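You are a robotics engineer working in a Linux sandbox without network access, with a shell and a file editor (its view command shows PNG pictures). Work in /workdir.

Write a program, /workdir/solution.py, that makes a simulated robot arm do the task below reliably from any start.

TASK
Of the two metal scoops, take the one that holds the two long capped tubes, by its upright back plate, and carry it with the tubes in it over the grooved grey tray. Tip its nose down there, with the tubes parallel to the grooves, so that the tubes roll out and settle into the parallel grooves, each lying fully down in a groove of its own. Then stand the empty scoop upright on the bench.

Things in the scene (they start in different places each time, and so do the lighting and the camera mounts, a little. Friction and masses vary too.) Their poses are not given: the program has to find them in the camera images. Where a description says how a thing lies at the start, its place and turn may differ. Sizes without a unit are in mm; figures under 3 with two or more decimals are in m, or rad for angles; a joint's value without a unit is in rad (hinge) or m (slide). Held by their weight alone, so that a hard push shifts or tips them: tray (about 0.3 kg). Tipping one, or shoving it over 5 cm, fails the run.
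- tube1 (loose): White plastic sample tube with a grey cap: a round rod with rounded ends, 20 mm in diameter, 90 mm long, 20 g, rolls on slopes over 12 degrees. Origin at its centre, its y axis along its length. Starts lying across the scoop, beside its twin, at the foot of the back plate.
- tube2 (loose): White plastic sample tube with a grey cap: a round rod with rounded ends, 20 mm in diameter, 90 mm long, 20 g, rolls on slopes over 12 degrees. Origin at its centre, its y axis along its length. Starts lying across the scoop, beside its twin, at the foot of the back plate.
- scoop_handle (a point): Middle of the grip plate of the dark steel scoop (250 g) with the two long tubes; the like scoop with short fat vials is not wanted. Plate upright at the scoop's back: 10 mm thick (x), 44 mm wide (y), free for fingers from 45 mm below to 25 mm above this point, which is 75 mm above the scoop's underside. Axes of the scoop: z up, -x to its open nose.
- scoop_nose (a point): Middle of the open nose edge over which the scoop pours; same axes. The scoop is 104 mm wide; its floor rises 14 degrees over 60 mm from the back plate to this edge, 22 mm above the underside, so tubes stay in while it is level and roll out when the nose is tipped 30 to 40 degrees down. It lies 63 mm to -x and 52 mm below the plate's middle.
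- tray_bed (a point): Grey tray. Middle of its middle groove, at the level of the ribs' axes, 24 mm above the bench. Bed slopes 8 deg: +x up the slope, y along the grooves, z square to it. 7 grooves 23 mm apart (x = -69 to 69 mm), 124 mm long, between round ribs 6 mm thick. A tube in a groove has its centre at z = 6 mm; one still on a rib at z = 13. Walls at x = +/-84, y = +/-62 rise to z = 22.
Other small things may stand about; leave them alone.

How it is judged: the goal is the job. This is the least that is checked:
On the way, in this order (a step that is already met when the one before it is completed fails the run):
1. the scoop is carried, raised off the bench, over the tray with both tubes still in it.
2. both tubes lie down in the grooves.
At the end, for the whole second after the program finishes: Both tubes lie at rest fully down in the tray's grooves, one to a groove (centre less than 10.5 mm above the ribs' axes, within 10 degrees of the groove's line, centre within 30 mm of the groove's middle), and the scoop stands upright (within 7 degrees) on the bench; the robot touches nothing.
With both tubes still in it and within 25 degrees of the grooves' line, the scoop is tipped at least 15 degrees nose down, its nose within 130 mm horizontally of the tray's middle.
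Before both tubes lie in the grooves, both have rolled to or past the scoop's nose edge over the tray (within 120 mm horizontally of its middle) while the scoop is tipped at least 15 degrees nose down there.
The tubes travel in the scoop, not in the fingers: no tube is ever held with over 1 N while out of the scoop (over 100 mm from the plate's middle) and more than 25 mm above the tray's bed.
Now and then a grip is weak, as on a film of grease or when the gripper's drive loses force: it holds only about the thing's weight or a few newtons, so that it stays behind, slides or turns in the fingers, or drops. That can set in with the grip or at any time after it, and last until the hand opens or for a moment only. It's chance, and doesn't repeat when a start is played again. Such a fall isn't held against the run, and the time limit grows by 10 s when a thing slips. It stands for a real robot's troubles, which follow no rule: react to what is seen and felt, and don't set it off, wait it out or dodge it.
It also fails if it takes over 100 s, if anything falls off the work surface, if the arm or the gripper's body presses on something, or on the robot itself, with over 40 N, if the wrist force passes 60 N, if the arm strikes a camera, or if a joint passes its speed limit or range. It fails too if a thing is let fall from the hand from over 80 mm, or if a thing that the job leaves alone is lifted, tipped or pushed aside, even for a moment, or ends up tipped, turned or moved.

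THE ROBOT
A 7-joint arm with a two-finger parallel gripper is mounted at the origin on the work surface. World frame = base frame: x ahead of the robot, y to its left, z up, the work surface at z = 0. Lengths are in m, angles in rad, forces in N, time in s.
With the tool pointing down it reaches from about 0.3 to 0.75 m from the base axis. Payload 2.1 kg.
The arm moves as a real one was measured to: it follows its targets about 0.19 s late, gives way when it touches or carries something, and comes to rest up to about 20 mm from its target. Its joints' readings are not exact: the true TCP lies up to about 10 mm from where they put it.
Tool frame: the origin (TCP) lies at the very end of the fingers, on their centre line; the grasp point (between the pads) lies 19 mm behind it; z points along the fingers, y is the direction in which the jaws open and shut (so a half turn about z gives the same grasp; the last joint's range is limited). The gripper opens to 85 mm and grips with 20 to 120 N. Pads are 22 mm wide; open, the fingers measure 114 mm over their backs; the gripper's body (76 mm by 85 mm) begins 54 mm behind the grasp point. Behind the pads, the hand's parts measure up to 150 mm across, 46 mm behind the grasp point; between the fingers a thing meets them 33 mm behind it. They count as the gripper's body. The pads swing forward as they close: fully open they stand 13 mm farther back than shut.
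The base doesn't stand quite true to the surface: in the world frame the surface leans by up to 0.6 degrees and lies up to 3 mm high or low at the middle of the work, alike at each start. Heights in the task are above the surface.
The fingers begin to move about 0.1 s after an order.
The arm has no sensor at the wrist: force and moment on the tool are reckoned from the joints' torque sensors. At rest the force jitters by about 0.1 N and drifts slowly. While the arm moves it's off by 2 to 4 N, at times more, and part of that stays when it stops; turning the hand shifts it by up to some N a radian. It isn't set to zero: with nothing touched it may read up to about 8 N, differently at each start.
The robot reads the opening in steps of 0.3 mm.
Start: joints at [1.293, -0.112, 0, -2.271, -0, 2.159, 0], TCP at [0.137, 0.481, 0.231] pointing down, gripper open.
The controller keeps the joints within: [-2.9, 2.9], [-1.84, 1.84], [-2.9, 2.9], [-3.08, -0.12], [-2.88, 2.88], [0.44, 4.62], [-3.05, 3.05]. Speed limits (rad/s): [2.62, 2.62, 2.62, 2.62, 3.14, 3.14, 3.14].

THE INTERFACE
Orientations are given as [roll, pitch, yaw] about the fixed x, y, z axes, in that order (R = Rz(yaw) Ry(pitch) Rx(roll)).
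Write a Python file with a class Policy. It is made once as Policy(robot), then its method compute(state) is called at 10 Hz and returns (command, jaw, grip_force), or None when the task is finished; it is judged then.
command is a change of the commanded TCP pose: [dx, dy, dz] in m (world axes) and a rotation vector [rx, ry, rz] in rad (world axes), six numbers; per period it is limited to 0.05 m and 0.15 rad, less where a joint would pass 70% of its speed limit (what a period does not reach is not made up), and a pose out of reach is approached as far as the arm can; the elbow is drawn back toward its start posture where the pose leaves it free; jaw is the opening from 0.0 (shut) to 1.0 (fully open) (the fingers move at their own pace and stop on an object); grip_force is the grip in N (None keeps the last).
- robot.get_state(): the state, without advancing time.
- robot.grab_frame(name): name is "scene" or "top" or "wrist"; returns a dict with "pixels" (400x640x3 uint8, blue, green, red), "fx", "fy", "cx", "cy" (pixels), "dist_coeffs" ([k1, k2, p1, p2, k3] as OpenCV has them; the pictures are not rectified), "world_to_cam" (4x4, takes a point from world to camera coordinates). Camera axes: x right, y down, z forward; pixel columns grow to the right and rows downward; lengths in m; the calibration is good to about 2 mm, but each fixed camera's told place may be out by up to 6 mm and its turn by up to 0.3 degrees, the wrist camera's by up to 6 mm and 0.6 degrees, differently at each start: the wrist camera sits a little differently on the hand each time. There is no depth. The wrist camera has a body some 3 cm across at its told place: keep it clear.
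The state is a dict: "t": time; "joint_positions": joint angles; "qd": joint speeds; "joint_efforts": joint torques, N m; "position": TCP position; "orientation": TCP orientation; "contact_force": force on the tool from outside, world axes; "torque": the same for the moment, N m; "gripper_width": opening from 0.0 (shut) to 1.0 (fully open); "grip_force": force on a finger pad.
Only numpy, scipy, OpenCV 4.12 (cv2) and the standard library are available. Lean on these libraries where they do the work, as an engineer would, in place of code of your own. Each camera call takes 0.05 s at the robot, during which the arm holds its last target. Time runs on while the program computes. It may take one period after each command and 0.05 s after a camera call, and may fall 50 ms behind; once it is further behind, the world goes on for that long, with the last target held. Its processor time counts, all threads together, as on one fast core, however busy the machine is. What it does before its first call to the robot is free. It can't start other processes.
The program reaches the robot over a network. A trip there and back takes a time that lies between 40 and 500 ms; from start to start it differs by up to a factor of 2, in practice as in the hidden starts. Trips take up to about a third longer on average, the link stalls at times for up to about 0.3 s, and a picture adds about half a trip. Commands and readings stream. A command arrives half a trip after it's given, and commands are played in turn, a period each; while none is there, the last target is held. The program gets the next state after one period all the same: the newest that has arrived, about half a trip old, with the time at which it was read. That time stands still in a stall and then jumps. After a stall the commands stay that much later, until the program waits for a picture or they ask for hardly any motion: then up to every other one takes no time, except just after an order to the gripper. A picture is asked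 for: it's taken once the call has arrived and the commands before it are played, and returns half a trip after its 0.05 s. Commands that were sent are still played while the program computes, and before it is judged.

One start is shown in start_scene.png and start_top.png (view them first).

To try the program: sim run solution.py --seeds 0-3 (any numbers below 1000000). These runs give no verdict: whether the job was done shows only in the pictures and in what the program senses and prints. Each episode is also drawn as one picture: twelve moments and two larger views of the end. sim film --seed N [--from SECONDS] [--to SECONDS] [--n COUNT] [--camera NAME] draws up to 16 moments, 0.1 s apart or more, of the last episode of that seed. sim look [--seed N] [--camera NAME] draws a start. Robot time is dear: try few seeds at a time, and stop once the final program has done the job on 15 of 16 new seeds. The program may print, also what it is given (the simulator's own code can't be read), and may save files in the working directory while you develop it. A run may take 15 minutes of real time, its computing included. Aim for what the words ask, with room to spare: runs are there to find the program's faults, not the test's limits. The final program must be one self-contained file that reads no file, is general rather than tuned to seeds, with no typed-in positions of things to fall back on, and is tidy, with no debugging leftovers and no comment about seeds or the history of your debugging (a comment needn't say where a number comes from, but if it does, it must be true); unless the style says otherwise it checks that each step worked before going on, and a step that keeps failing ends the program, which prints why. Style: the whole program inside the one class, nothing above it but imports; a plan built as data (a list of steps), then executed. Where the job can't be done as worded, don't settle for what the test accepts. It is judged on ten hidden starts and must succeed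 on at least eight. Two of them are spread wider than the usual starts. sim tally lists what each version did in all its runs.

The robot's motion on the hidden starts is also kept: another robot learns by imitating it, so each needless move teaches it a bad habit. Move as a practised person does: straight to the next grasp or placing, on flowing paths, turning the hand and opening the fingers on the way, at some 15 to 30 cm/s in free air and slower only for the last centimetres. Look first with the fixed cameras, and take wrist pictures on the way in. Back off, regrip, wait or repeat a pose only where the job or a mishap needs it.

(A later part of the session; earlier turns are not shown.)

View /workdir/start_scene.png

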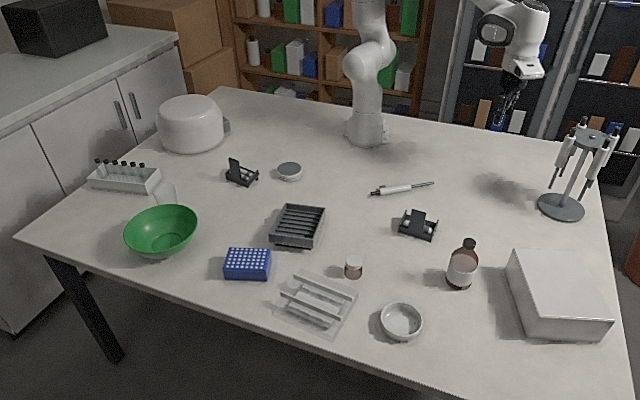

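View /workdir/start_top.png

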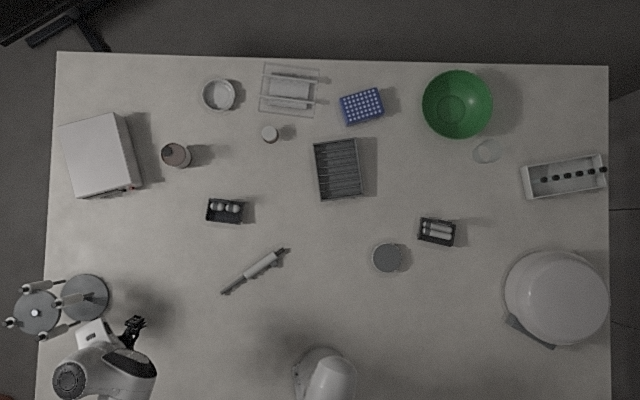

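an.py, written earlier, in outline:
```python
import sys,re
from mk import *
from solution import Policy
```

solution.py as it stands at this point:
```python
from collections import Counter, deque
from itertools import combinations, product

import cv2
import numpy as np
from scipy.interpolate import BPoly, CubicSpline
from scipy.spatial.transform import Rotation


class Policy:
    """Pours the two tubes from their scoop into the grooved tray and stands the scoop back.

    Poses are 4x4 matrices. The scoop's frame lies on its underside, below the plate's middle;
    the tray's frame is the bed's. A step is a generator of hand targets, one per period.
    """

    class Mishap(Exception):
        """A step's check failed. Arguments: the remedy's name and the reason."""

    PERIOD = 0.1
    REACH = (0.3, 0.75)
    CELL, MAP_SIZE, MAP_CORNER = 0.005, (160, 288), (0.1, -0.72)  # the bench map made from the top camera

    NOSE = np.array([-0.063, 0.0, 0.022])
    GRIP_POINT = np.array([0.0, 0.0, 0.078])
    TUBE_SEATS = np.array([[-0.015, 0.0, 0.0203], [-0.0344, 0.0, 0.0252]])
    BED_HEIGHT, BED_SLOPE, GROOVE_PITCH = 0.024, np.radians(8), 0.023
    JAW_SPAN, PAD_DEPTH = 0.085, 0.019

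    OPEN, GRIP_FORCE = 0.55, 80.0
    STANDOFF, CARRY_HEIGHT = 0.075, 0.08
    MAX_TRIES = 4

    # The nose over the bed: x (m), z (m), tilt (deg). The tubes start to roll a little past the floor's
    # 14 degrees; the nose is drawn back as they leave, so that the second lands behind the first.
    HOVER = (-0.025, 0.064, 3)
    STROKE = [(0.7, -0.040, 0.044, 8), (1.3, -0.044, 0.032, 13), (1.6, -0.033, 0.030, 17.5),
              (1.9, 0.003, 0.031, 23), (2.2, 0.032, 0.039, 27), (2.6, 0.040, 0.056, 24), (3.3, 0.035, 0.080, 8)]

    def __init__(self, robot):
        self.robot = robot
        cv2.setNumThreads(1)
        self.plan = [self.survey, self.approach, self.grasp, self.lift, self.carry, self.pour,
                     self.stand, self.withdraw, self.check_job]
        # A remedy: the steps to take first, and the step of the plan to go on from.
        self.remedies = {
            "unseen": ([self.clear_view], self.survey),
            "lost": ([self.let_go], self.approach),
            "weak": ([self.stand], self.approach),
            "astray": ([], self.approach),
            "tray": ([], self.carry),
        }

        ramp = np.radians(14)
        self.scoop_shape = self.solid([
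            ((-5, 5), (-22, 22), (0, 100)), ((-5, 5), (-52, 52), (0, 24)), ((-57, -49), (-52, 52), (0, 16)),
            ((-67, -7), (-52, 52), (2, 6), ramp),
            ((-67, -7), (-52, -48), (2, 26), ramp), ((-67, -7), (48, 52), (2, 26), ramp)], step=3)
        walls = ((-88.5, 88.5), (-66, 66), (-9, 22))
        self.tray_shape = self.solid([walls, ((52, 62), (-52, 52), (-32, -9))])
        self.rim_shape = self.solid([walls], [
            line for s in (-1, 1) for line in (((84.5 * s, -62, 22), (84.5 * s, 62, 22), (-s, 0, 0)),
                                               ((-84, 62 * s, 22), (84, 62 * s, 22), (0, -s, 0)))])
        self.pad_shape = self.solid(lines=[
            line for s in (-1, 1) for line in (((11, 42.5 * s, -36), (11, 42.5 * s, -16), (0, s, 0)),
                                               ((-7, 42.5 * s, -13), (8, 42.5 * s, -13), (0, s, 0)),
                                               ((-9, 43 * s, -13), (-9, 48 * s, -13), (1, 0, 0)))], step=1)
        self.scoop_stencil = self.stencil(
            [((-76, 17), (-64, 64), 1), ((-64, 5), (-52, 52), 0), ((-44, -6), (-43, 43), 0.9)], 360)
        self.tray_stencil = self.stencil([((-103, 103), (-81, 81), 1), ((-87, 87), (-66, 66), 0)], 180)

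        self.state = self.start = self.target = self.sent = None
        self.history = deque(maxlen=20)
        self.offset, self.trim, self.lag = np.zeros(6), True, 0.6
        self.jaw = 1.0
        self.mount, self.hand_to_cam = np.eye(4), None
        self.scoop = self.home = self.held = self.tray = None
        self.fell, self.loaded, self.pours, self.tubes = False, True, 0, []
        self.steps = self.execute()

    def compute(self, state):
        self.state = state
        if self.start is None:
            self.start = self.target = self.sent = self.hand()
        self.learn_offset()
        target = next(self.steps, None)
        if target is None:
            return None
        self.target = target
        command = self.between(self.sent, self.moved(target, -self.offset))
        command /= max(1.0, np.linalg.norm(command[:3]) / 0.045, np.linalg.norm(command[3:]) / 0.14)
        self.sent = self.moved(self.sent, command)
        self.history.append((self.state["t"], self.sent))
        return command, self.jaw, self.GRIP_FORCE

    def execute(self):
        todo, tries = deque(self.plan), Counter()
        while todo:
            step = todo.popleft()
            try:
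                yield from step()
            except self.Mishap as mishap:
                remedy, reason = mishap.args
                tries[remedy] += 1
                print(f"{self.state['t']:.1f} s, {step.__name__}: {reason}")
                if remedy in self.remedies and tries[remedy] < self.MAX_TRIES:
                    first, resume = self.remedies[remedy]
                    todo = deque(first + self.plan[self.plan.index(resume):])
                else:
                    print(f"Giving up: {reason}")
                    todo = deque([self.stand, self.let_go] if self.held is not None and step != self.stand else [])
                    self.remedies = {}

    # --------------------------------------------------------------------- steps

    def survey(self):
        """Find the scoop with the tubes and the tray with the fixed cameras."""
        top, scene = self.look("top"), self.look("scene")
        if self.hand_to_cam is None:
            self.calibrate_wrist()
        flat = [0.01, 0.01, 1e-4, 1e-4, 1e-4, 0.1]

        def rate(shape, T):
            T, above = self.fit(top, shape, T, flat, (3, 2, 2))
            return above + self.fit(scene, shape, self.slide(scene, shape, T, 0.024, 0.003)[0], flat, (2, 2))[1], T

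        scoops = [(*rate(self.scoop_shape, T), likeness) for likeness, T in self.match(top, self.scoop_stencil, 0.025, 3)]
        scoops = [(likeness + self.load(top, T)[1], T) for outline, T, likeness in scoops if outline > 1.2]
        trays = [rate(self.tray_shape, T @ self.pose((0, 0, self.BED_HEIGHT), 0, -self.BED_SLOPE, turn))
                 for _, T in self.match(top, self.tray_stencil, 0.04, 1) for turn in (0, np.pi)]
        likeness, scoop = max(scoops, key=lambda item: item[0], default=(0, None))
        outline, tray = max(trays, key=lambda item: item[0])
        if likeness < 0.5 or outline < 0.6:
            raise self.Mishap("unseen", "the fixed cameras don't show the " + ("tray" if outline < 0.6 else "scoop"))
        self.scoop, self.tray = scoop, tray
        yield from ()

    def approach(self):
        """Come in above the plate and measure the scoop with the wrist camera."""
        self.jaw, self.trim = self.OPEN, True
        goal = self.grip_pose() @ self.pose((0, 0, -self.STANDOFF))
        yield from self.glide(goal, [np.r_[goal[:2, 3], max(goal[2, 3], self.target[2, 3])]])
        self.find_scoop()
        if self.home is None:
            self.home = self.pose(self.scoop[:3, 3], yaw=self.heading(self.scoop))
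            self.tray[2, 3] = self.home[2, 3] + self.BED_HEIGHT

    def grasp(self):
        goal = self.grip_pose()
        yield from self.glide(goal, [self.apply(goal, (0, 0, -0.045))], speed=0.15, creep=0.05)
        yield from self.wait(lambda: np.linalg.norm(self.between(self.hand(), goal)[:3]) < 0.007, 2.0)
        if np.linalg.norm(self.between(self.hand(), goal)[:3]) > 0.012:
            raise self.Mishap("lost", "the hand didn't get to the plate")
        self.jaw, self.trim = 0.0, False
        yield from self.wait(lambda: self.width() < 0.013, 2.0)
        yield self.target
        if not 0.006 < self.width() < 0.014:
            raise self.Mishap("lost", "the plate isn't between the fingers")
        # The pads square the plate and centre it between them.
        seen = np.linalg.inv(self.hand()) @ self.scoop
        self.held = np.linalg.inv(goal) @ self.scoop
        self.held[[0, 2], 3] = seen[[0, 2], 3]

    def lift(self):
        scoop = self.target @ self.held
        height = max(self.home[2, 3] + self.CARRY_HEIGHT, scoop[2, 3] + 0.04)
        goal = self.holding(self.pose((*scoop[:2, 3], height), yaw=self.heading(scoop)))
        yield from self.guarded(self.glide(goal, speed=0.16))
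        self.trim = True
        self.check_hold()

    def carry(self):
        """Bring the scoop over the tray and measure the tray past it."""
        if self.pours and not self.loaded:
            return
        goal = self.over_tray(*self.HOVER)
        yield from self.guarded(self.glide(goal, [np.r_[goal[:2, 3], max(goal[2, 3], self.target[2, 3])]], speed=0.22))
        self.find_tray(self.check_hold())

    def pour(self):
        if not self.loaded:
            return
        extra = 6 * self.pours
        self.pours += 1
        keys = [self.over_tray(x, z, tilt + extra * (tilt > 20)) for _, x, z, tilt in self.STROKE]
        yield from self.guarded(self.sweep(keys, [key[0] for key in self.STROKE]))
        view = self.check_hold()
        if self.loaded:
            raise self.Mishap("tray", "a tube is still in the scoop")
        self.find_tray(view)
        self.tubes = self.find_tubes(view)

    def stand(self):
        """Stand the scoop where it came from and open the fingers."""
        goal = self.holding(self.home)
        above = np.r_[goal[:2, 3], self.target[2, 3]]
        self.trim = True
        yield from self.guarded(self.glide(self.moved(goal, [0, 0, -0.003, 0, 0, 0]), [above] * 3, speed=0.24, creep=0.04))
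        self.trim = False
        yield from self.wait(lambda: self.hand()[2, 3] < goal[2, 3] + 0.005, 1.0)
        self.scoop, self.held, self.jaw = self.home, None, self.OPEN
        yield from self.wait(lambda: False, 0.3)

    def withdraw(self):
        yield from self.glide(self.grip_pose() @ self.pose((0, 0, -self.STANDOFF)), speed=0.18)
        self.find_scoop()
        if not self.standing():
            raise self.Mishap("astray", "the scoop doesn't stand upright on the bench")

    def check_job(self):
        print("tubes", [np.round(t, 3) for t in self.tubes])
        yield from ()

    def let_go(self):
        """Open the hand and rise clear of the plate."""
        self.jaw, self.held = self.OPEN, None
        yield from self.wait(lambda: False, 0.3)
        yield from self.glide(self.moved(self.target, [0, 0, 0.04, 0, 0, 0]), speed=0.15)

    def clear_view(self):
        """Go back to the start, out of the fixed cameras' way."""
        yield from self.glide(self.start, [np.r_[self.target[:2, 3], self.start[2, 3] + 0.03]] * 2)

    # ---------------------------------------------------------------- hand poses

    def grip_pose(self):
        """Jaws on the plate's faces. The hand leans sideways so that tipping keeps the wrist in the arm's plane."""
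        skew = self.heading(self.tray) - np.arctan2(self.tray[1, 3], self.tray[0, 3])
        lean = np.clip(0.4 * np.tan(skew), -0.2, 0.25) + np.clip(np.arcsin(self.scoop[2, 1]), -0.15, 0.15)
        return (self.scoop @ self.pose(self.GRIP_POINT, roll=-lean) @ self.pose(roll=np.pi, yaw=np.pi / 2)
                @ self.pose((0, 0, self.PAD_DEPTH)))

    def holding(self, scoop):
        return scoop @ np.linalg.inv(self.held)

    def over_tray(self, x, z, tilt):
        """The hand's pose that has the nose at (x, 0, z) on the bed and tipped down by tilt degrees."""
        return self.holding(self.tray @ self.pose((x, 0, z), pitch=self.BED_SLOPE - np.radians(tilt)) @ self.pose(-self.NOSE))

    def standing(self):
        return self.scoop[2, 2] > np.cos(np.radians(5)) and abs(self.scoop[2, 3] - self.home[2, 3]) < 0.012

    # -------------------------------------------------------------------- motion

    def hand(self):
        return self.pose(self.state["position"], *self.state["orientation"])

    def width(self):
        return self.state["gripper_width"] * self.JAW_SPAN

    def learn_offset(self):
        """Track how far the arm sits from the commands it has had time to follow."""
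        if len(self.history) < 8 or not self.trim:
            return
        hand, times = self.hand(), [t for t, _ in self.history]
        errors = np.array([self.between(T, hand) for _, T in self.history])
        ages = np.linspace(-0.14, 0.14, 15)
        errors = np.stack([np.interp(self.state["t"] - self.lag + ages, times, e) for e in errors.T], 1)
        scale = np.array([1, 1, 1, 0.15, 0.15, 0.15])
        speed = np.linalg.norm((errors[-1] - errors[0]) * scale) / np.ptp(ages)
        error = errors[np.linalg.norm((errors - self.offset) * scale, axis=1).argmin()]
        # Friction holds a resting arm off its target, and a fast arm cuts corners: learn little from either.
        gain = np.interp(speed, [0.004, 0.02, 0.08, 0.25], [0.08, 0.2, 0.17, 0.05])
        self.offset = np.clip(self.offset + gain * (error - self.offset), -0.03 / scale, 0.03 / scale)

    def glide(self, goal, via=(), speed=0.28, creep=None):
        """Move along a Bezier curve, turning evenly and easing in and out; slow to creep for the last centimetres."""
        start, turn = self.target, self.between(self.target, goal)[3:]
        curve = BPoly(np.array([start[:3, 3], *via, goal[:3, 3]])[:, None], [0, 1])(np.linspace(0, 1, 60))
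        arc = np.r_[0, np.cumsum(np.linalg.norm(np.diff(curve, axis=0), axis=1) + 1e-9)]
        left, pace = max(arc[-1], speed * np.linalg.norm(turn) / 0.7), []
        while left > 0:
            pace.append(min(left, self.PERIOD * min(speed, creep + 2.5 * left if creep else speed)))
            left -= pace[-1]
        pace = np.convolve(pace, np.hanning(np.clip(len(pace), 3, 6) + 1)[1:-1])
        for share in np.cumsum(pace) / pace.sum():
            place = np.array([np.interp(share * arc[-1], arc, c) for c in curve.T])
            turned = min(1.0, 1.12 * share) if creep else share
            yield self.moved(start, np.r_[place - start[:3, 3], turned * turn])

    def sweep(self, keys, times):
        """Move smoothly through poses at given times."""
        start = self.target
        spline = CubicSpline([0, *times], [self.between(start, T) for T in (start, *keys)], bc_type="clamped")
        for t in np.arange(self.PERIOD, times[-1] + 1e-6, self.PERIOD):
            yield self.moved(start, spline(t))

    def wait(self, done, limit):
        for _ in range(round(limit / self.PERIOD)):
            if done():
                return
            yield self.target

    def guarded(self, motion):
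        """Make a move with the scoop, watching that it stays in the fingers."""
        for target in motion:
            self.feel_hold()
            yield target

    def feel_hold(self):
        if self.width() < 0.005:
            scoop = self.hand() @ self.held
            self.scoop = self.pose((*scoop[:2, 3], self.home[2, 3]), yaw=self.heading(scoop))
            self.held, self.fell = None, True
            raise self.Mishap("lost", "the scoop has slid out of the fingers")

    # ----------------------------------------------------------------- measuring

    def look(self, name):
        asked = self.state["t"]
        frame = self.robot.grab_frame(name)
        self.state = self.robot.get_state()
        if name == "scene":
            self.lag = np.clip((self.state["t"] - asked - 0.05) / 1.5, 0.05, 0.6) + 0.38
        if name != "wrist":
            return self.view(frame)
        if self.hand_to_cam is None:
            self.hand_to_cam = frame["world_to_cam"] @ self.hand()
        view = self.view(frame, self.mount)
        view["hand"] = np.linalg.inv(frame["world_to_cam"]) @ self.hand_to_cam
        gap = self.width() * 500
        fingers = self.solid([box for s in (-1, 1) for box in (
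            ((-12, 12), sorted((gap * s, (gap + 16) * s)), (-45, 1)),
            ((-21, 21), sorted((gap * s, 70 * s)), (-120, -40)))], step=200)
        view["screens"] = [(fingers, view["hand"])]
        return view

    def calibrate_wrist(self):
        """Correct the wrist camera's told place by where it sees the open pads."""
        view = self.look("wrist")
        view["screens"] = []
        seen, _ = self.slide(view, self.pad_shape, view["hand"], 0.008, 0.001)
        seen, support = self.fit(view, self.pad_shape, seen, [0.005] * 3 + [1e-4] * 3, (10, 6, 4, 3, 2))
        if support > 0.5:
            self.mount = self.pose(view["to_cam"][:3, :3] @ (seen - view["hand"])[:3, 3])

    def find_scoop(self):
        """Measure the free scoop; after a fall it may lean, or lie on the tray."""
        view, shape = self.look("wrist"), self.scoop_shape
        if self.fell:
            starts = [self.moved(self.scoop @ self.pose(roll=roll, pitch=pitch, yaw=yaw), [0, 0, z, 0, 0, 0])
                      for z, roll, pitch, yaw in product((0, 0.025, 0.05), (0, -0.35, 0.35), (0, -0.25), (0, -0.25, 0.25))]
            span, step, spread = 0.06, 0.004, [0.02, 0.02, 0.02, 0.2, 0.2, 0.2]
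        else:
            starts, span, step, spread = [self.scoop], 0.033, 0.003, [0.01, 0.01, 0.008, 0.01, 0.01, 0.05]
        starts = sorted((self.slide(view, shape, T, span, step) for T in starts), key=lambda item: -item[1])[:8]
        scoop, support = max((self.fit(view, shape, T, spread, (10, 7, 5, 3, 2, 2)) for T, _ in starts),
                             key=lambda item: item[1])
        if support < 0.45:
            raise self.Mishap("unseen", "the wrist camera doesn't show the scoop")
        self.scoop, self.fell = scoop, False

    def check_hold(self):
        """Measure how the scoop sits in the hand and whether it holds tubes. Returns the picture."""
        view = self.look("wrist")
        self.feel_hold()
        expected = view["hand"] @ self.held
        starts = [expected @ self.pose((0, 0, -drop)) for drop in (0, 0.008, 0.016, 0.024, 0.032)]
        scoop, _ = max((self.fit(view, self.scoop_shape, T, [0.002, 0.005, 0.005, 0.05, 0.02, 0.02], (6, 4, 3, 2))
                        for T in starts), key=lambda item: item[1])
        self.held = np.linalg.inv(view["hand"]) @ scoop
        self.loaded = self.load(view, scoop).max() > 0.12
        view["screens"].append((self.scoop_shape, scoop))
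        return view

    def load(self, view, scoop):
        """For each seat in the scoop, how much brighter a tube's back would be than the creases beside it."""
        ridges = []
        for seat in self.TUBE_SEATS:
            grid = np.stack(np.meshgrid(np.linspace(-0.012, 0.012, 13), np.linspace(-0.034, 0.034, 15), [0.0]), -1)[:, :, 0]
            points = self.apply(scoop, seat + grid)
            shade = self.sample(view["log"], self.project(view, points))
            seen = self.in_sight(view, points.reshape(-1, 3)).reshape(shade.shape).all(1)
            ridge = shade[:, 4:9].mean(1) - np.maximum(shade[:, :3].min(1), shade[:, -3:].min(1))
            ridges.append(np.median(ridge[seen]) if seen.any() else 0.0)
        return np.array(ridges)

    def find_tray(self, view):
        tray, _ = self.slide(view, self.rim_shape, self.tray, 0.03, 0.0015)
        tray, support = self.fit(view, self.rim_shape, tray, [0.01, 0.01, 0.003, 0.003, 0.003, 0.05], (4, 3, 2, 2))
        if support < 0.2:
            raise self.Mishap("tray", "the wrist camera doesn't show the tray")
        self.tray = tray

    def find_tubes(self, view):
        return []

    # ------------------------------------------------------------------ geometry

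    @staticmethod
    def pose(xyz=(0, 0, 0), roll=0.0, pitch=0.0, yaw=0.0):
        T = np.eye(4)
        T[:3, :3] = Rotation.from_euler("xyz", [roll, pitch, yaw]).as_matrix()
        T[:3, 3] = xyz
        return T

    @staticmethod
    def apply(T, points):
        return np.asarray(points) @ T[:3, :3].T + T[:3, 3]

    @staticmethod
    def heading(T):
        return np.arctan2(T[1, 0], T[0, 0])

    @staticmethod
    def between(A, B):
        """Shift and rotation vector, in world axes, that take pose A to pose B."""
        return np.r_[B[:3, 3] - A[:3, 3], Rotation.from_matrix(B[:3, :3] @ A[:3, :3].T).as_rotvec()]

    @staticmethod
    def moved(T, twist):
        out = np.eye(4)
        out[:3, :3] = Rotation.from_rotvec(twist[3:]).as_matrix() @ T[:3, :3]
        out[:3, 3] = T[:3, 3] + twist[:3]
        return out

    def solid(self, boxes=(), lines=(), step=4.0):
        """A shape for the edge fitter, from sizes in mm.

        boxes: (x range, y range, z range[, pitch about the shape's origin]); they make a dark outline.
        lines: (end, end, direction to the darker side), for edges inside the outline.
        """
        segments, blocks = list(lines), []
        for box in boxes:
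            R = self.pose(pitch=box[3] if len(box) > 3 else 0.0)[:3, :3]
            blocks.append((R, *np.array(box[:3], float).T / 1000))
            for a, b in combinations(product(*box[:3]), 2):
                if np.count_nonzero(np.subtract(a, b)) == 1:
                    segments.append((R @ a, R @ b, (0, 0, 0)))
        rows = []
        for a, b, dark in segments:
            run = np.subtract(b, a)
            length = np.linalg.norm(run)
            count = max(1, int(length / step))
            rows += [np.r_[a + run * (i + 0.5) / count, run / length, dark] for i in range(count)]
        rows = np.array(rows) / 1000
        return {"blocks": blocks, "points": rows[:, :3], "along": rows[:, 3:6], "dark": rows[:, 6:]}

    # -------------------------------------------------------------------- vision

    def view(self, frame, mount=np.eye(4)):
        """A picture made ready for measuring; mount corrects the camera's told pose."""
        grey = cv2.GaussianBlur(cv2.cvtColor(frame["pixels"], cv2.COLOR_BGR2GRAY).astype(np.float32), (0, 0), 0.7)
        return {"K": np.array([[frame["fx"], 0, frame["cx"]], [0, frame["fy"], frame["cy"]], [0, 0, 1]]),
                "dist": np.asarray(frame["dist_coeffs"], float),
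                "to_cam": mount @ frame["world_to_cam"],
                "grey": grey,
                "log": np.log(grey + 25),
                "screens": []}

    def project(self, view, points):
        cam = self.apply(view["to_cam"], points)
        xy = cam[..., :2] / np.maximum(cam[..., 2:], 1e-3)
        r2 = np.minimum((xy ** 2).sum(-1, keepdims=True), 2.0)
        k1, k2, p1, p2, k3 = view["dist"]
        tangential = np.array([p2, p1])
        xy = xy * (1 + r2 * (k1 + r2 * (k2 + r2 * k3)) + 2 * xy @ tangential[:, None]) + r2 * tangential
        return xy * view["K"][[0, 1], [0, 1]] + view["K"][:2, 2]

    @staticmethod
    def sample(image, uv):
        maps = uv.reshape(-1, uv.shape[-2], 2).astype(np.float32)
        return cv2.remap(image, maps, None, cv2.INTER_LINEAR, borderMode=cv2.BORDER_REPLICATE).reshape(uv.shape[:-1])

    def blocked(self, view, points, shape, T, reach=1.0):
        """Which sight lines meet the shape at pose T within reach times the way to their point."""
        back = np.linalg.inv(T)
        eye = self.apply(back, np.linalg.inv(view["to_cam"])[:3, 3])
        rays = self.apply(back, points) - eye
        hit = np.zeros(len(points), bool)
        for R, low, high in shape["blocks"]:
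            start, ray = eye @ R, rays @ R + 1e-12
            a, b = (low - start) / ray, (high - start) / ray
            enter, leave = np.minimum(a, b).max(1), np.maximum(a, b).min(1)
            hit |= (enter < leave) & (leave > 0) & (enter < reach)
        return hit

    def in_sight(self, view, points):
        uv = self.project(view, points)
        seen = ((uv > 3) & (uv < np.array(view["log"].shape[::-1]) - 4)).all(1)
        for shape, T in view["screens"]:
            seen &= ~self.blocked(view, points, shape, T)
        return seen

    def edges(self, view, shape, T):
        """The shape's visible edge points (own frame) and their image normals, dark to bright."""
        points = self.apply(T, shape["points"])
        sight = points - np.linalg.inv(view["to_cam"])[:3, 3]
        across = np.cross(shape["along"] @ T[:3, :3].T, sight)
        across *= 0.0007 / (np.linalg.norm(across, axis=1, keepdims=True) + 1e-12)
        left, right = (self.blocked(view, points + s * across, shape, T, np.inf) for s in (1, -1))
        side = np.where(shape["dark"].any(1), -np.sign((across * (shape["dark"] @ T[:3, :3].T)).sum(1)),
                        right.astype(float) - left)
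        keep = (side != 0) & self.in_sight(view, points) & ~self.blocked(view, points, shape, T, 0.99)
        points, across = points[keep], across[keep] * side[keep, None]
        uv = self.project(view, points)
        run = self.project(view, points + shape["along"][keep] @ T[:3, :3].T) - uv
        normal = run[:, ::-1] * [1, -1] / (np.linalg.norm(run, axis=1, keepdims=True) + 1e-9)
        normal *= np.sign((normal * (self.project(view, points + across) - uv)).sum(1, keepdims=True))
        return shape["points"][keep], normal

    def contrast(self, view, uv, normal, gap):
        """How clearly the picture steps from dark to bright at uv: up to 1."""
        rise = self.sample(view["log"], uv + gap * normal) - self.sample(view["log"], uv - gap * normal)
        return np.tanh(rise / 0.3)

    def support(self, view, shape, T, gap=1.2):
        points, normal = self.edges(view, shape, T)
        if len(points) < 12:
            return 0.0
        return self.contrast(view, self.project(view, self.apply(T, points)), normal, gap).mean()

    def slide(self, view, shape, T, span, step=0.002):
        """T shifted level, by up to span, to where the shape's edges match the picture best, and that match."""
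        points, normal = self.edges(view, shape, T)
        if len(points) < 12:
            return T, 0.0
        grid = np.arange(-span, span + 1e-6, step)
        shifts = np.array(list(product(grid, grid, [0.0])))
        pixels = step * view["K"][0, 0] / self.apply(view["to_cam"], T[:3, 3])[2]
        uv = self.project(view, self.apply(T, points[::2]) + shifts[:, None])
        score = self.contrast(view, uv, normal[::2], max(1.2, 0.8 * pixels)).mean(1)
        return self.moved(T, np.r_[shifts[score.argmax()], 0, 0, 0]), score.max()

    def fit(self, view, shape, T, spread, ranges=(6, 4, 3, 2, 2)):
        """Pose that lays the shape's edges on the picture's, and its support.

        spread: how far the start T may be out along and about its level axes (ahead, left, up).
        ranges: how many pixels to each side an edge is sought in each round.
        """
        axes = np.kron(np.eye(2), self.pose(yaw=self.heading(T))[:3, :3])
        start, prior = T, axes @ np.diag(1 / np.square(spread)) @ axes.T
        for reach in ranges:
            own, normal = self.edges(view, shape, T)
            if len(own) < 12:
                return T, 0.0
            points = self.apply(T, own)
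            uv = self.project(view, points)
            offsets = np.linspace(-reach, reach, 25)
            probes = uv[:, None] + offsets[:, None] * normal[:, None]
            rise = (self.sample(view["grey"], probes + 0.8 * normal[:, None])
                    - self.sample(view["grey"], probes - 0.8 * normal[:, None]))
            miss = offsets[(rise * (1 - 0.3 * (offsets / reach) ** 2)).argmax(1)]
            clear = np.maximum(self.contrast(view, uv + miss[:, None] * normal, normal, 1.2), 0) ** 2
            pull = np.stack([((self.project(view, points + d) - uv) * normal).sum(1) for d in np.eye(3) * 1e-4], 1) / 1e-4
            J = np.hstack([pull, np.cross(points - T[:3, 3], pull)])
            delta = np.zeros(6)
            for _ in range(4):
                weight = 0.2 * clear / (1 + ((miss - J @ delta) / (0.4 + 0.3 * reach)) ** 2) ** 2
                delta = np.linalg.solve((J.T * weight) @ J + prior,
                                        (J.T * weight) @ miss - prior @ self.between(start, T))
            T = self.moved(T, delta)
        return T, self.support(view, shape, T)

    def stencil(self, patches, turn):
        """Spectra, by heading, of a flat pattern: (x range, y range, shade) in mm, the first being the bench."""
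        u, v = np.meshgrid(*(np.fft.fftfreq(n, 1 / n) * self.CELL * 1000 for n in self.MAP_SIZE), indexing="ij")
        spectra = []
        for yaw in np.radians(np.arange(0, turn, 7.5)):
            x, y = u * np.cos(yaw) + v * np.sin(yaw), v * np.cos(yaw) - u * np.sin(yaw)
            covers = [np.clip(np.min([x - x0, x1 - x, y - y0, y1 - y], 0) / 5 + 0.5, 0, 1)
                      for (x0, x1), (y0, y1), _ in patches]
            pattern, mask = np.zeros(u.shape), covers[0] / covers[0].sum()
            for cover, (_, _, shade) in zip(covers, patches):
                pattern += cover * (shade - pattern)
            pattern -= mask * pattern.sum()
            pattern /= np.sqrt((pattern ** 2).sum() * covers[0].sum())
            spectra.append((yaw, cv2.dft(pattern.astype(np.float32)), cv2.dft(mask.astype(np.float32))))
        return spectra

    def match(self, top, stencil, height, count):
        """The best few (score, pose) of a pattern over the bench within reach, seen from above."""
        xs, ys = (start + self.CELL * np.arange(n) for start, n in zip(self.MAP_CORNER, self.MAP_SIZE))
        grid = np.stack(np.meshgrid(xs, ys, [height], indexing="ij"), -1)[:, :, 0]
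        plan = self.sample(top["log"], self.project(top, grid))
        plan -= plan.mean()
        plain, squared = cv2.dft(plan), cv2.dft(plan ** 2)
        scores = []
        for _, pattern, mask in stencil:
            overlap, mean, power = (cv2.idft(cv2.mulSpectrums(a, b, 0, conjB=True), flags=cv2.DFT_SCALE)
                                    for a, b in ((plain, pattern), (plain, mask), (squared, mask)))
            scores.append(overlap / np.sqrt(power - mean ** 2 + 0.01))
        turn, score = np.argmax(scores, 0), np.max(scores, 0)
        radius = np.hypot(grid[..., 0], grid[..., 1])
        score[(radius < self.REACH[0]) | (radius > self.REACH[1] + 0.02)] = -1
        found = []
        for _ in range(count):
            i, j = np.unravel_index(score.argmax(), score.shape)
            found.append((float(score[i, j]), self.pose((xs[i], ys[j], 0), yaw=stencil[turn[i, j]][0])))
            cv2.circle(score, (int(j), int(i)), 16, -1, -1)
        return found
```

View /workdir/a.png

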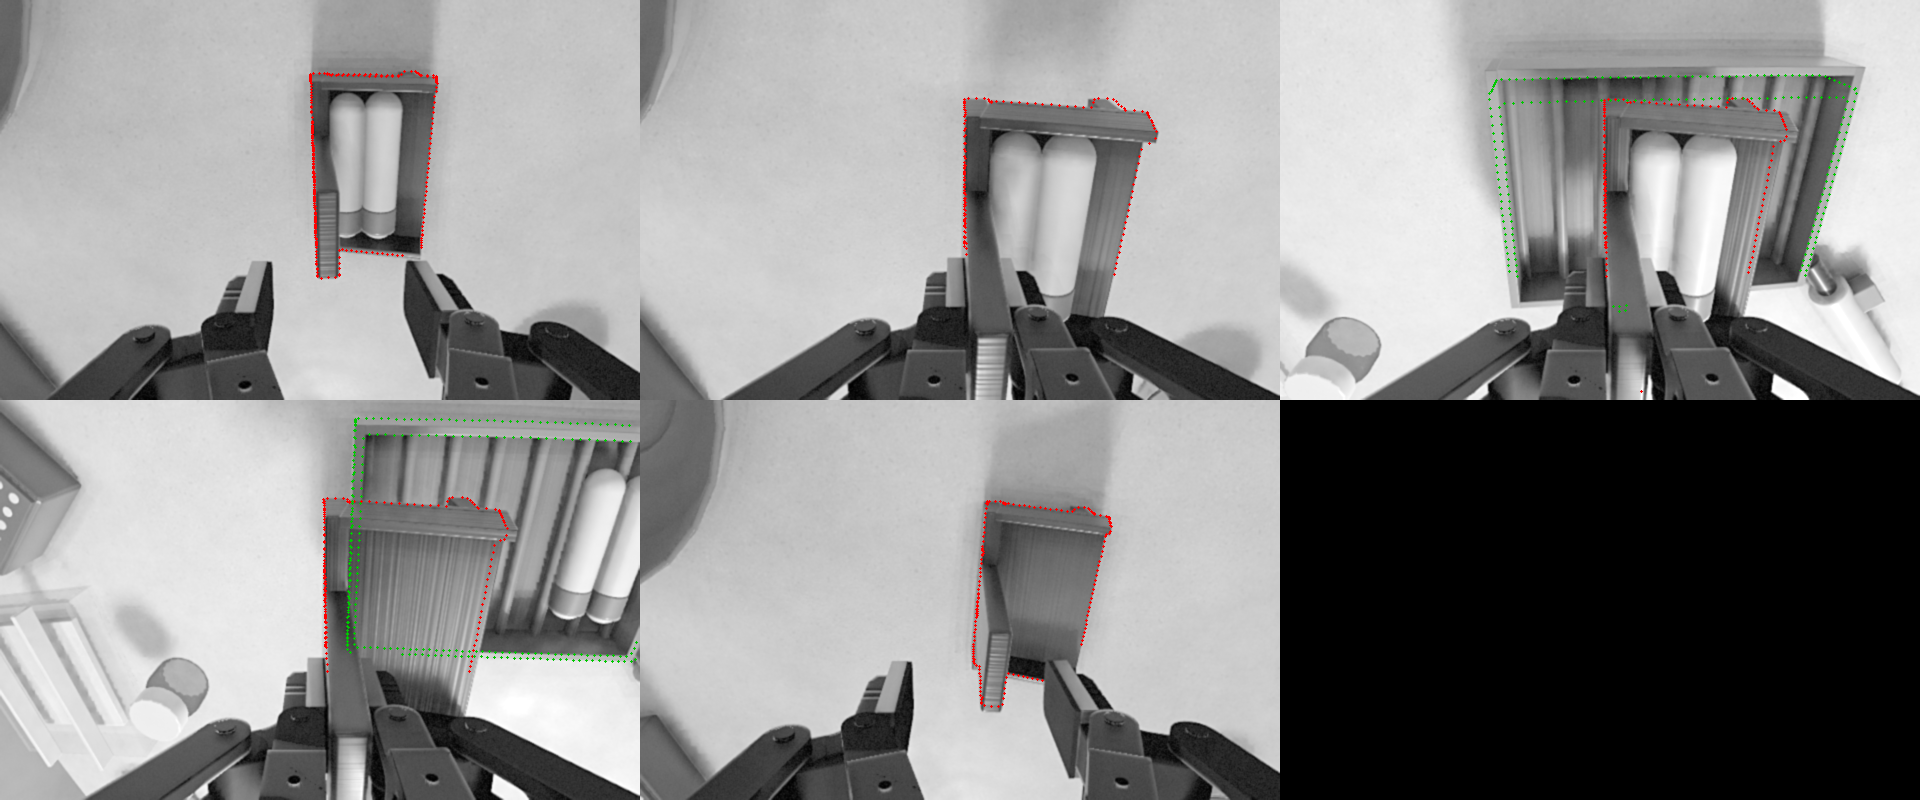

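```bash
cd /workdir; cat > t3.py <<'E'
from an import *
L,F,fits=load(0);ims=[]
for fi in (3,4,7):
    f=F[fi][2];v=s.view(f);v.update(f['view']);v['screens']=v['screens'][:1]
    T=max((x for x in fits if x[0]==fi and x[1]=='scoop_shape'),key=lambda x:x[4])[3]
    ims.append(draw(s,v,[(s.scoop_shape,T)],size=(650,900)))
sheet(ims,3)
E
python3 t3.py; sim film --seed 0 --from 14.3 --to 15.4 --n 12 --camera wrist | sed 's/picture: //' | xargs -I{} cp {} b.png
```

View /workdir/a.png

View /workdir/b.png

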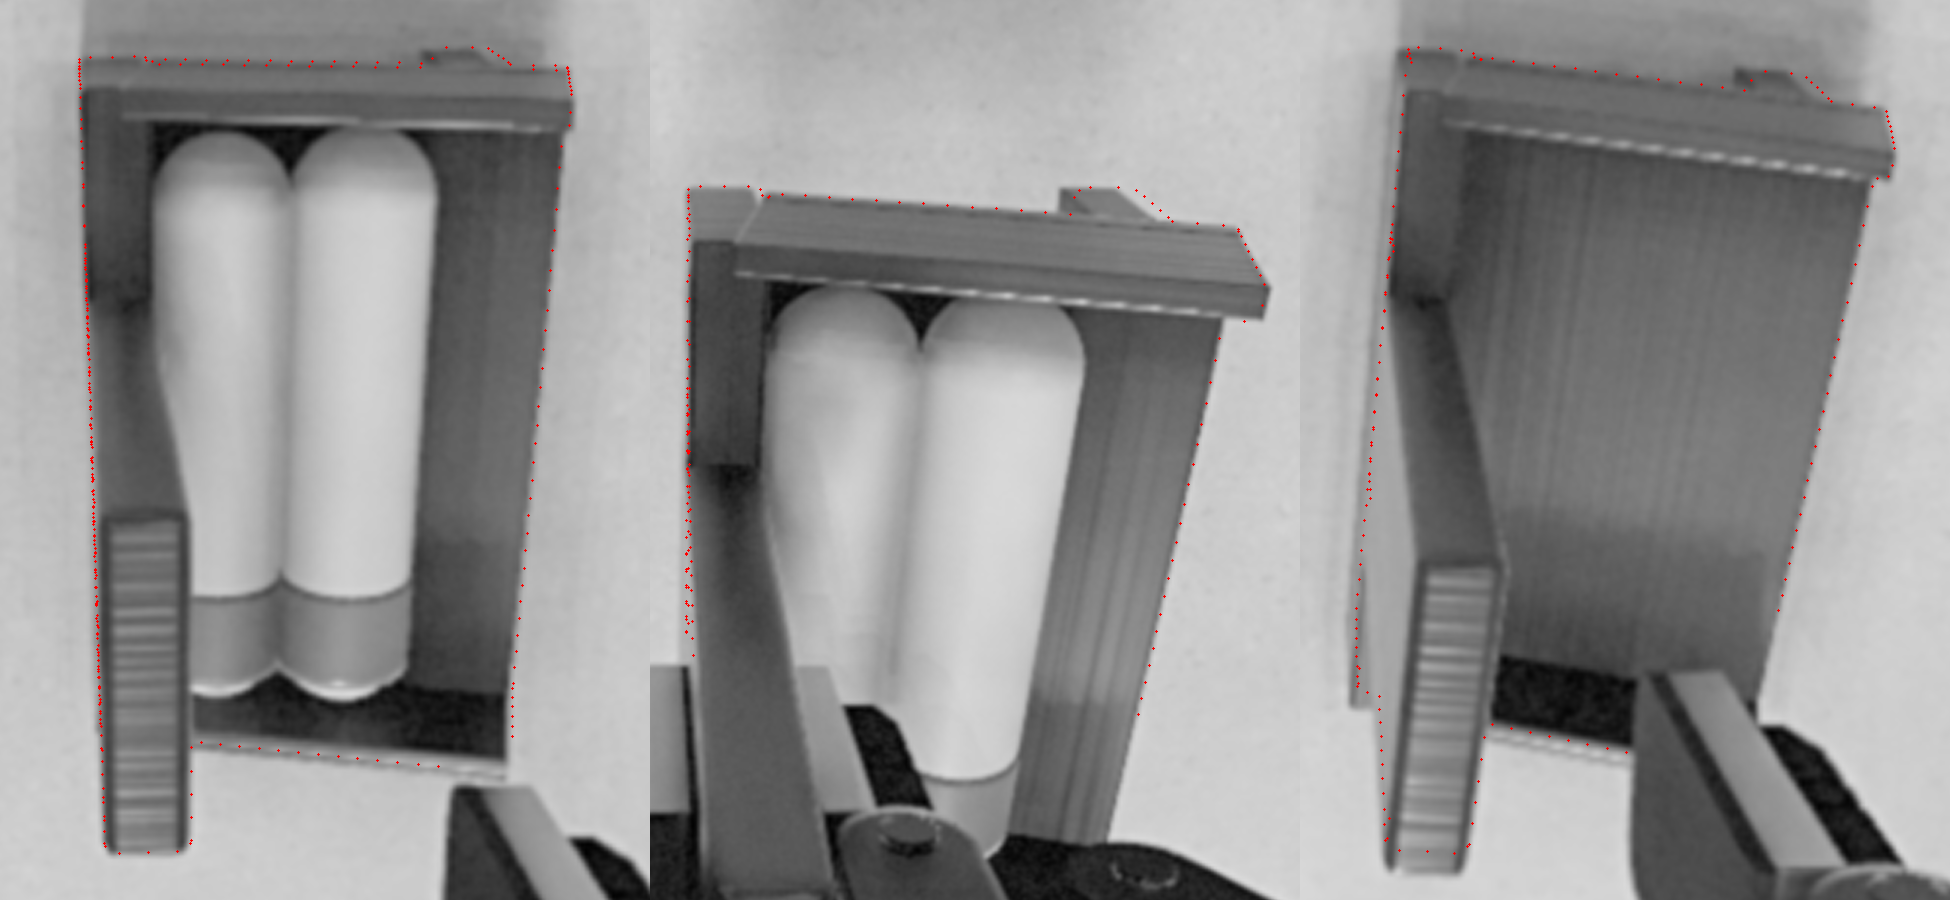

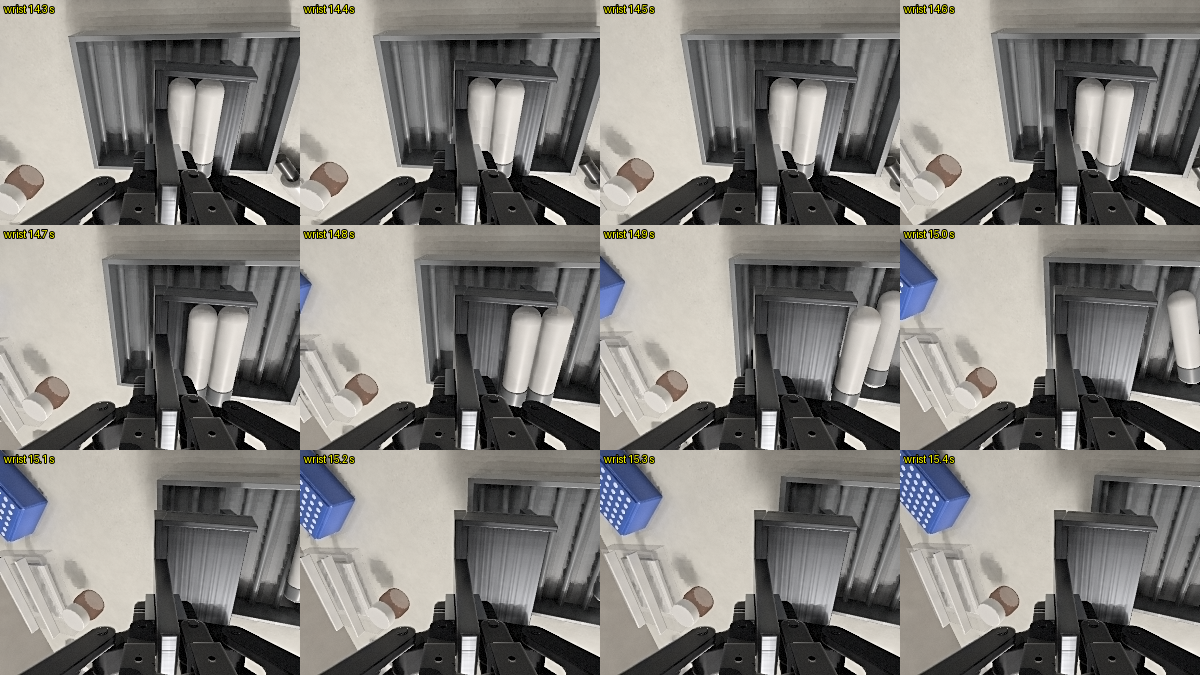

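```bash
cd /workdir; cat > roll.py <<'E'
import numpy as np
from scipy.interpolate import CubicSpline
from scipy.signal import lfilter
dt=.002
def lp(x,tau):
    a=np.exp(-dt/tau); return lfilter([1-a],[1,-a],x-x[0])+x[0]
def sim(K,th,xl):
    K=np.array(K,float);t=np.arange(0,K[-1,0],dt);c=CubicSpline(K[:,0],K[:,1:],bc_type='clamped')(t)
    x=lp(lp(c[:,0],.07),.06+xl)/1e3;z=lp(lp(c[:,1],.07),.06+xl)/1e3;a=lp(lp(c[:,2],.07),.06)
    u=np.gradient(x,dt);ax=np.gradient(u,dt);s=v=0;out=[];D=[.028,.048]
    for i in range(len(t)):
        v+=dt*.69*(9.81*np.sin(np.radians(a[i]-th))+ax[i]);
        if s<=0 and v<0:v=0
        s+=v*dt
        if s>D[0]:
            D.pop(0);tf=np.sqrt(2*(z[i]+.002)/9.81);vv=max(v,np.sqrt(v*v*.6+.013))
            out.append((x[i]*1e3,z[i]*1e3,a[i],v,u[i],(x[i]-(vv-u[i])*tf)*1e3))
            if not D:break
    return out
A=[(0,-25,64,3),(0.7,-40,44,8),(1.3,-44,32,13),(1.6,-33,30,17.5),(1.9,3,31,23),(2.2,32,39,27),(2.6,40,56,24),(3.3,35,80,8)]
B=[(0,-35,62,3),(0.7,-49,42,8),(1.3,-52,30,12.5),(1.5,-45,29,16.5),(1.7,-12,30,21),(1.9,30,38,24),(2.1,50,48,25),(2.5,50,62,21),(3.2,20,80,6)]
C=[(0,-35,62,3),(0.7,-49,42,8),(1.3,-52,30,12.5),(1.5,-49,29,17),(1.7,-18,30,21),(1.9,26,37,23),(2.1,50,48,24),(2.5,50,62,21),(3.2,20,80,6)]
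D=[(0,-35,62,3),(0.7,-49,42,8),(1.3,-52,30,12.5),(1.5,-46,29,17),(1.7,-18,30,20.5),(1.9,20,35,22.5),(2.1,48,45,24),(2.5,55,62,21),(3.2,20,80,6)]
for n,K in zip('ABCD',(A,B,C,D)):
  print(n)
  for th in (14,15.5,17.5):
    for xl in (0,.07):
        o=sim(K,th,xl);print(th,xl,[np.round(r,2).tolist() for r in o],'sep %.0f'%(o[1][5]-o[0][5]))
E
python3 roll.py
cat > ik.py <<'E'
import numpy as np
from solution import Policy
s=Policy(None)
DH=[(0,.333,0),(0,0,-np.pi/2),(0,.316,np.pi/2),(.0825,0,np.pi/2),(-.0825,.384,-np.pi/2),(0,0,np.pi/2),(.088,0,np.pi/2)]
def fk(q,L=0):
    T=np.eye(4);Z=[]
    for (a,d,al),t in zip(DH,q):
        c,sn,ca,sa=np.cos(t),np.sin(t),np.cos(al),np.sin(al)
        T=T@np.array([[c,-sn,0,a],[sn*ca,c*ca,-sa,-d*sa],[sn*sa,c*sa,ca,d*ca],[0,0,0,1]]);Z.append(T)
    T=T.copy();T[:3,3]+=T[:3,2]*L
    return T,np.array([np.r_[np.cross(z[:3,2],T[:3,3]-z[:3,3]),z[:3,2]] for z in Z]).T
q0=np.array([1.293,-.112,0,-2.271,0,2.159,0]);L=fk(q0)[0][2,3]-.231
def run(sc,tr,leanf):
    q=q0.copy();s.target=fk(q,L)[0];s.scoop=s.pose((*sc[:2],0),yaw=np.radians(sc[2]));s.tray=s.pose((*tr[:2],.024),0,-s.BED_SLOPE,np.radians(tr[2]))
    lean=leanf(s.heading(s.tray)-np.arctan2(tr[1],tr[0]))
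    G=s.scoop@s.pose(s.GRIP_POINT,roll=-lean)@s.pose(roll=np.pi,yaw=np.pi/2)@s.pose((0,0,.019));s.held=np.linalg.inv(G)@s.scoop
    K=[(0.7,-49,42,8),(1.3,-52,30,12.5),(1.5,-45,29,16.5),(1.7,-12,30,21),(1.9,30,38,24),(2.1,50,48,25),(2.5,50,62,21),(3.2,20,80,6)]
    Q=[];m=0
    for k,g in enumerate((lambda:s.glide(G@s.pose((0,0,-.075))),lambda:s.glide(G,speed=.07),lambda:s.glide(s.moved(G,[0,0,.08,0,0,0]),speed=.07),lambda:s.glide(s.over_tray(-.035,.062,3),speed=.22),lambda:s.sweep([s.over_tray(x/1e3,z/1e3,a) for _,x,z,a in K],[k[0] for k in K]))):
        for T in g():
            s.target=T;p=q.copy()
            for it in range(3):
                H,J=fk(q,L);P=J.T@np.linalg.inv(J@J.T+1e-4*np.eye(6));n=np.zeros(7);n[2]=np.clip(-q[2]*.1,-.04,.04) if it==0 else 0
                q=q+P@s.between(H,T)+n-P@J@n
            Q.append(q);m=max(m,(np.abs(q-p)*10/[2.62,2.62,2.62,2.62,3.14,3.14,3.14]).max()) if k==4 else 0
    Q=np.array(Q);return 'v%.2f q4 %.2f q7 %.2f'%(m,Q[:,3].min(),Q[:,6].min())
for tx in (.41,.46,.53,.63):
  for yaw in (-25,-10,5,25):
    print(tx,yaw,[run((.55,-.33,25),(tx,.05,yaw),f) for f in (lambda k:0,lambda k:np.clip(.4*np.tan(k),-.2,.25),lambda k:np.clip(.3+.4*np.tan(k),.1,.38),lambda k:.38)])
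E
python3 ik.py
```

```text
A
14 0 [[-17.41, 29.99, 20.0, 0.19, 0.12, -23.51], [-6.85, 30.45, 21.57, 0.27, 0.12, -18.45]] sep 5
14 0.07 [[-22.02, 30.16, 20.26, 0.2, 0.1, -29.61], [-12.78, 30.41, 21.79, 0.27, 0.11, -25.78]] sep 4
15.5 0 [[-7.35, 30.42, 21.5, 0.18, 0.12, -12.05], [3.95, 31.52, 23.13, 0.25, 0.12, -7.09]] sep 5
15.5 0.07 [[-13.23, 30.39, 21.72, 0.19, 0.11, -19.34], [-3.04, 31.12, 23.27, 0.26, 0.12, -15.16]] sep 4
17.5 0 [[8.4, 32.18, 23.77, 0.17, 0.11, 3.58], [18.98, 34.47, 25.28, 0.24, 0.1, 6.85]] sep 3
17.5 0.07 [[0.41, 31.51, 23.77, 0.18, 0.11, -4.81], [10.93, 33.2, 25.22, 0.25, 0.1, -1.26]] sep 4
B
14 0 [[-18.57, 29.93, 20.04, 0.22, 0.19, -20.92], [-2.98, 31.74, 21.53, 0.29, 0.21, -10.16]] sep 11
14 0.07 [[-23.84, 29.95, 20.48, 0.22, 0.16, -28.45], [-10.49, 31.3, 21.87, 0.3, 0.18, -19.98]] sep 8
15.5 0 [[-8.31, 31.02, 21.06, 0.2, 0.2, -8.13], [9.26, 33.8, 22.5, 0.26, 0.2, 3.88]] sep 12
15.5 0.07 [[-14.5, 30.82, 21.49, 0.21, 0.18, -16.81], [0.67, 32.96, 22.79, 0.28, 0.19, -7.01]] sep 10
17.5 0 [[10.45, 34.03, 22.59, 0.17, 0.2, 12.66], [29.34, 38.81, 23.89, 0.21, 0.15, 24.12]] sep 11
17.5 0.07 [[1.04, 33.02, 22.82, 0.18, 0.19, 1.51], [18.14, 36.63, 23.94, 0.23, 0.16, 11.9]] sep 10
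C
14 0 [[-25.92, 29.77, 19.96, 0.23, 0.18, -29.76], [-11.41, 31.08, 21.09, 0.3, 0.21, -19.34]] sep 10
14 0.07 [[-29.98, 29.83, 20.36, 0.23, 0.15, -36.0], [-17.43, 30.86, 21.4, 0.31, 0.18, -27.76]] sep 8
15.5 0 [[-17.12, 30.49, 20.69, 0.21, 0.2, -18.13], [-0.05, 32.56, 21.75, 0.28, 0.21, -5.45]] sep 13
15.5 0.07 [[-22.07, 30.42, 21.06, 0.22, 0.17, -25.41], [-7.31, 32.07, 22.01, 0.28, 0.19, -15.07]] sep 10
17.5 0 [[-1.31, 32.37, 21.69, 0.18, 0.21, 1.42], [19.19, 36.26, 22.67, 0.22, 0.18, 16.42]] sep 15
17.5 0.07 [[-8.07, 31.97, 21.97, 0.19, 0.19, -7.71], [9.56, 34.98, 22.82, 0.23, 0.18, 4.94]] sep 13
D
14 0 [[-22.59, 29.92, 19.83, 0.21, 0.16, -26.64], [-8.73, 31.08, 20.87, 0.29, 0.18, -17.32]] sep 9
14 0.07 [[-27.48, 29.89, 20.11, 0.22, 0.14, -33.48], [-15.57, 30.76, 21.07, 0.29, 0.16, -26.09]] sep 7
15.5 0 [[-13.03, 30.66, 20.58, 0.2, 0.18, -14.52], [2.97, 32.54, 21.57, 0.26, 0.18, -3.28]] sep 11
15.5 0.07 [[-19.09, 30.46, 20.82, 0.2, 0.16, -22.56], [-4.91, 31.94, 21.75, 0.27, 0.17, -13.04]] sep 10
17.5 0 [[4.8, 32.82, 21.67, 0.16, 0.18, 5.93], [23.87, 36.78, 22.71, 0.21, 0.16, 19.76]] sep 14
17.5 0.07 [[-3.55, 32.12, 21.83, 0.17, 0.17, -3.95], [13.56, 35.13, 22.78, 0.22, 0.16, 8.23]] sep 12
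0.41 -25 ['v0.35 q4 -2.86 q7 -2.80', 'v0.24 q4 -2.95 q7 -2.90', 'v0.29 q4 -2.80 q7 -2.71', 'v0.21 q4 -2.77 q7 -2.23']
0.41 -10 ['v0.30 q4 -2.90 q7 -2.80', 'v0.24 q4 -2.93 q7 -2.87', 'v0.28 q4 -2.81 q7 -2.62', 'v0.23 q4 -2.77 q7 -2.23']
0.41 5 ['v0.24 q4 -2.92 q7 -2.80', 'v0.24 q4 -2.92 q7 -2.81', 'v0.27 q4 -2.82 q7 -2.44', 'v0.25 q4 -2.78 q7 -2.23']
0.41 25 ['v0.30 q4 -2.89 q7 -2.80', 'v0.24 q4 -2.93 q7 -2.68', 'v0.31 q4 -2.85 q7 -2.23', 'v0.31 q4 -2.85 q7 -2.23']
0.46 -25 ['v0.35 q4 -2.80 q7 -2.80', 'v0.42 q4 -2.82 q7 -2.90', 'v0.28 q4 -2.79 q7 -2.71', 'v0.20 q4 -2.77 q7 -2.23']
0.46 -10 ['v0.34 q4 -2.80 q7 -2.80', 'v0.24 q4 -2.81 q7 -2.87', 'v0.26 q4 -2.78 q7 -2.61', 'v0.22 q4 -2.77 q7 -2.23']
0.46 5 ['v0.24 q4 -2.80 q7 -2.80', 'v0.24 q4 -2.80 q7 -2.81', 'v0.26 q4 -2.77 q7 -2.43', 'v0.24 q4 -2.77 q7 -2.23']
0.46 25 ['v0.35 q4 -2.80 q7 -2.80', 'v0.24 q4 -2.78 q7 -2.67', 'v0.29 q4 -2.77 q7 -2.23', 'v0.29 q4 -2.77 q7 -2.23']
0.53 -25 ['v0.28 q4 -2.80 q7 -2.80', 'v0.23 q4 -2.82 q7 -2.90', 'v0.23 q4 -2.79 q7 -2.71', 'v0.19 q4 -2.77 q7 -2.23']
0.53 -10 ['v0.23 q4 -2.80 q7 -2.80', 'v0.24 q4 -2.81 q7 -2.87', 'v0.22 q4 -2.78 q7 -2.60', 'v0.20 q4 -2.77 q7 -2.23']
0.53 5 ['v0.25 q4 -2.80 q7 -2.80', 'v0.25 q4 -2.80 q7 -2.80', 'v0.21 q4 -2.77 q7 -2.42', 'v0.22 q4 -2.77 q7 -2.23']
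0.53 25 ['v0.25 q4 -2.80 q7 -2.80', 'v0.24 q4 -2.78 q7 -2.67', 'v0.24 q4 -2.77 q7 -2.23', 'v0.24 q4 -2.77 q7 -2.23']
0.63 -25 ['v0.21 q4 -2.80 q7 -2.80', 'v0.23 q4 -2.82 q7 -2.90', 'v0.20 q4 -2.79 q7 -2.71', 'v0.17 q4 -2.77 q7 -2.23']
0.63 -10 ['v0.24 q4 -2.80 q7 -2.80', 'v0.25 q4 -2.81 q7 -2.87', 'v0.21 q4 -2.78 q7 -2.60', 'v0.19 q4 -2.77 q7 -2.23']
0.63 5 ['v0.25 q4 -2.80 q7 -2.80', 'v0.25 q4 -2.80 q7 -2.80', 'v0.22 q4 -2.77 q7 -2.41', 'v0.20 q4 -2.77 q7 -2.23']
0.63 25 ['v0.23 q4 -2.80 q7 -2.80', 'v0.24 q4 -2.78 q7 -2.66', 'v0.22 q4 -2.77 q7 -2.23', 'v0.22 q4 -2.77 q7 -2.23']
```

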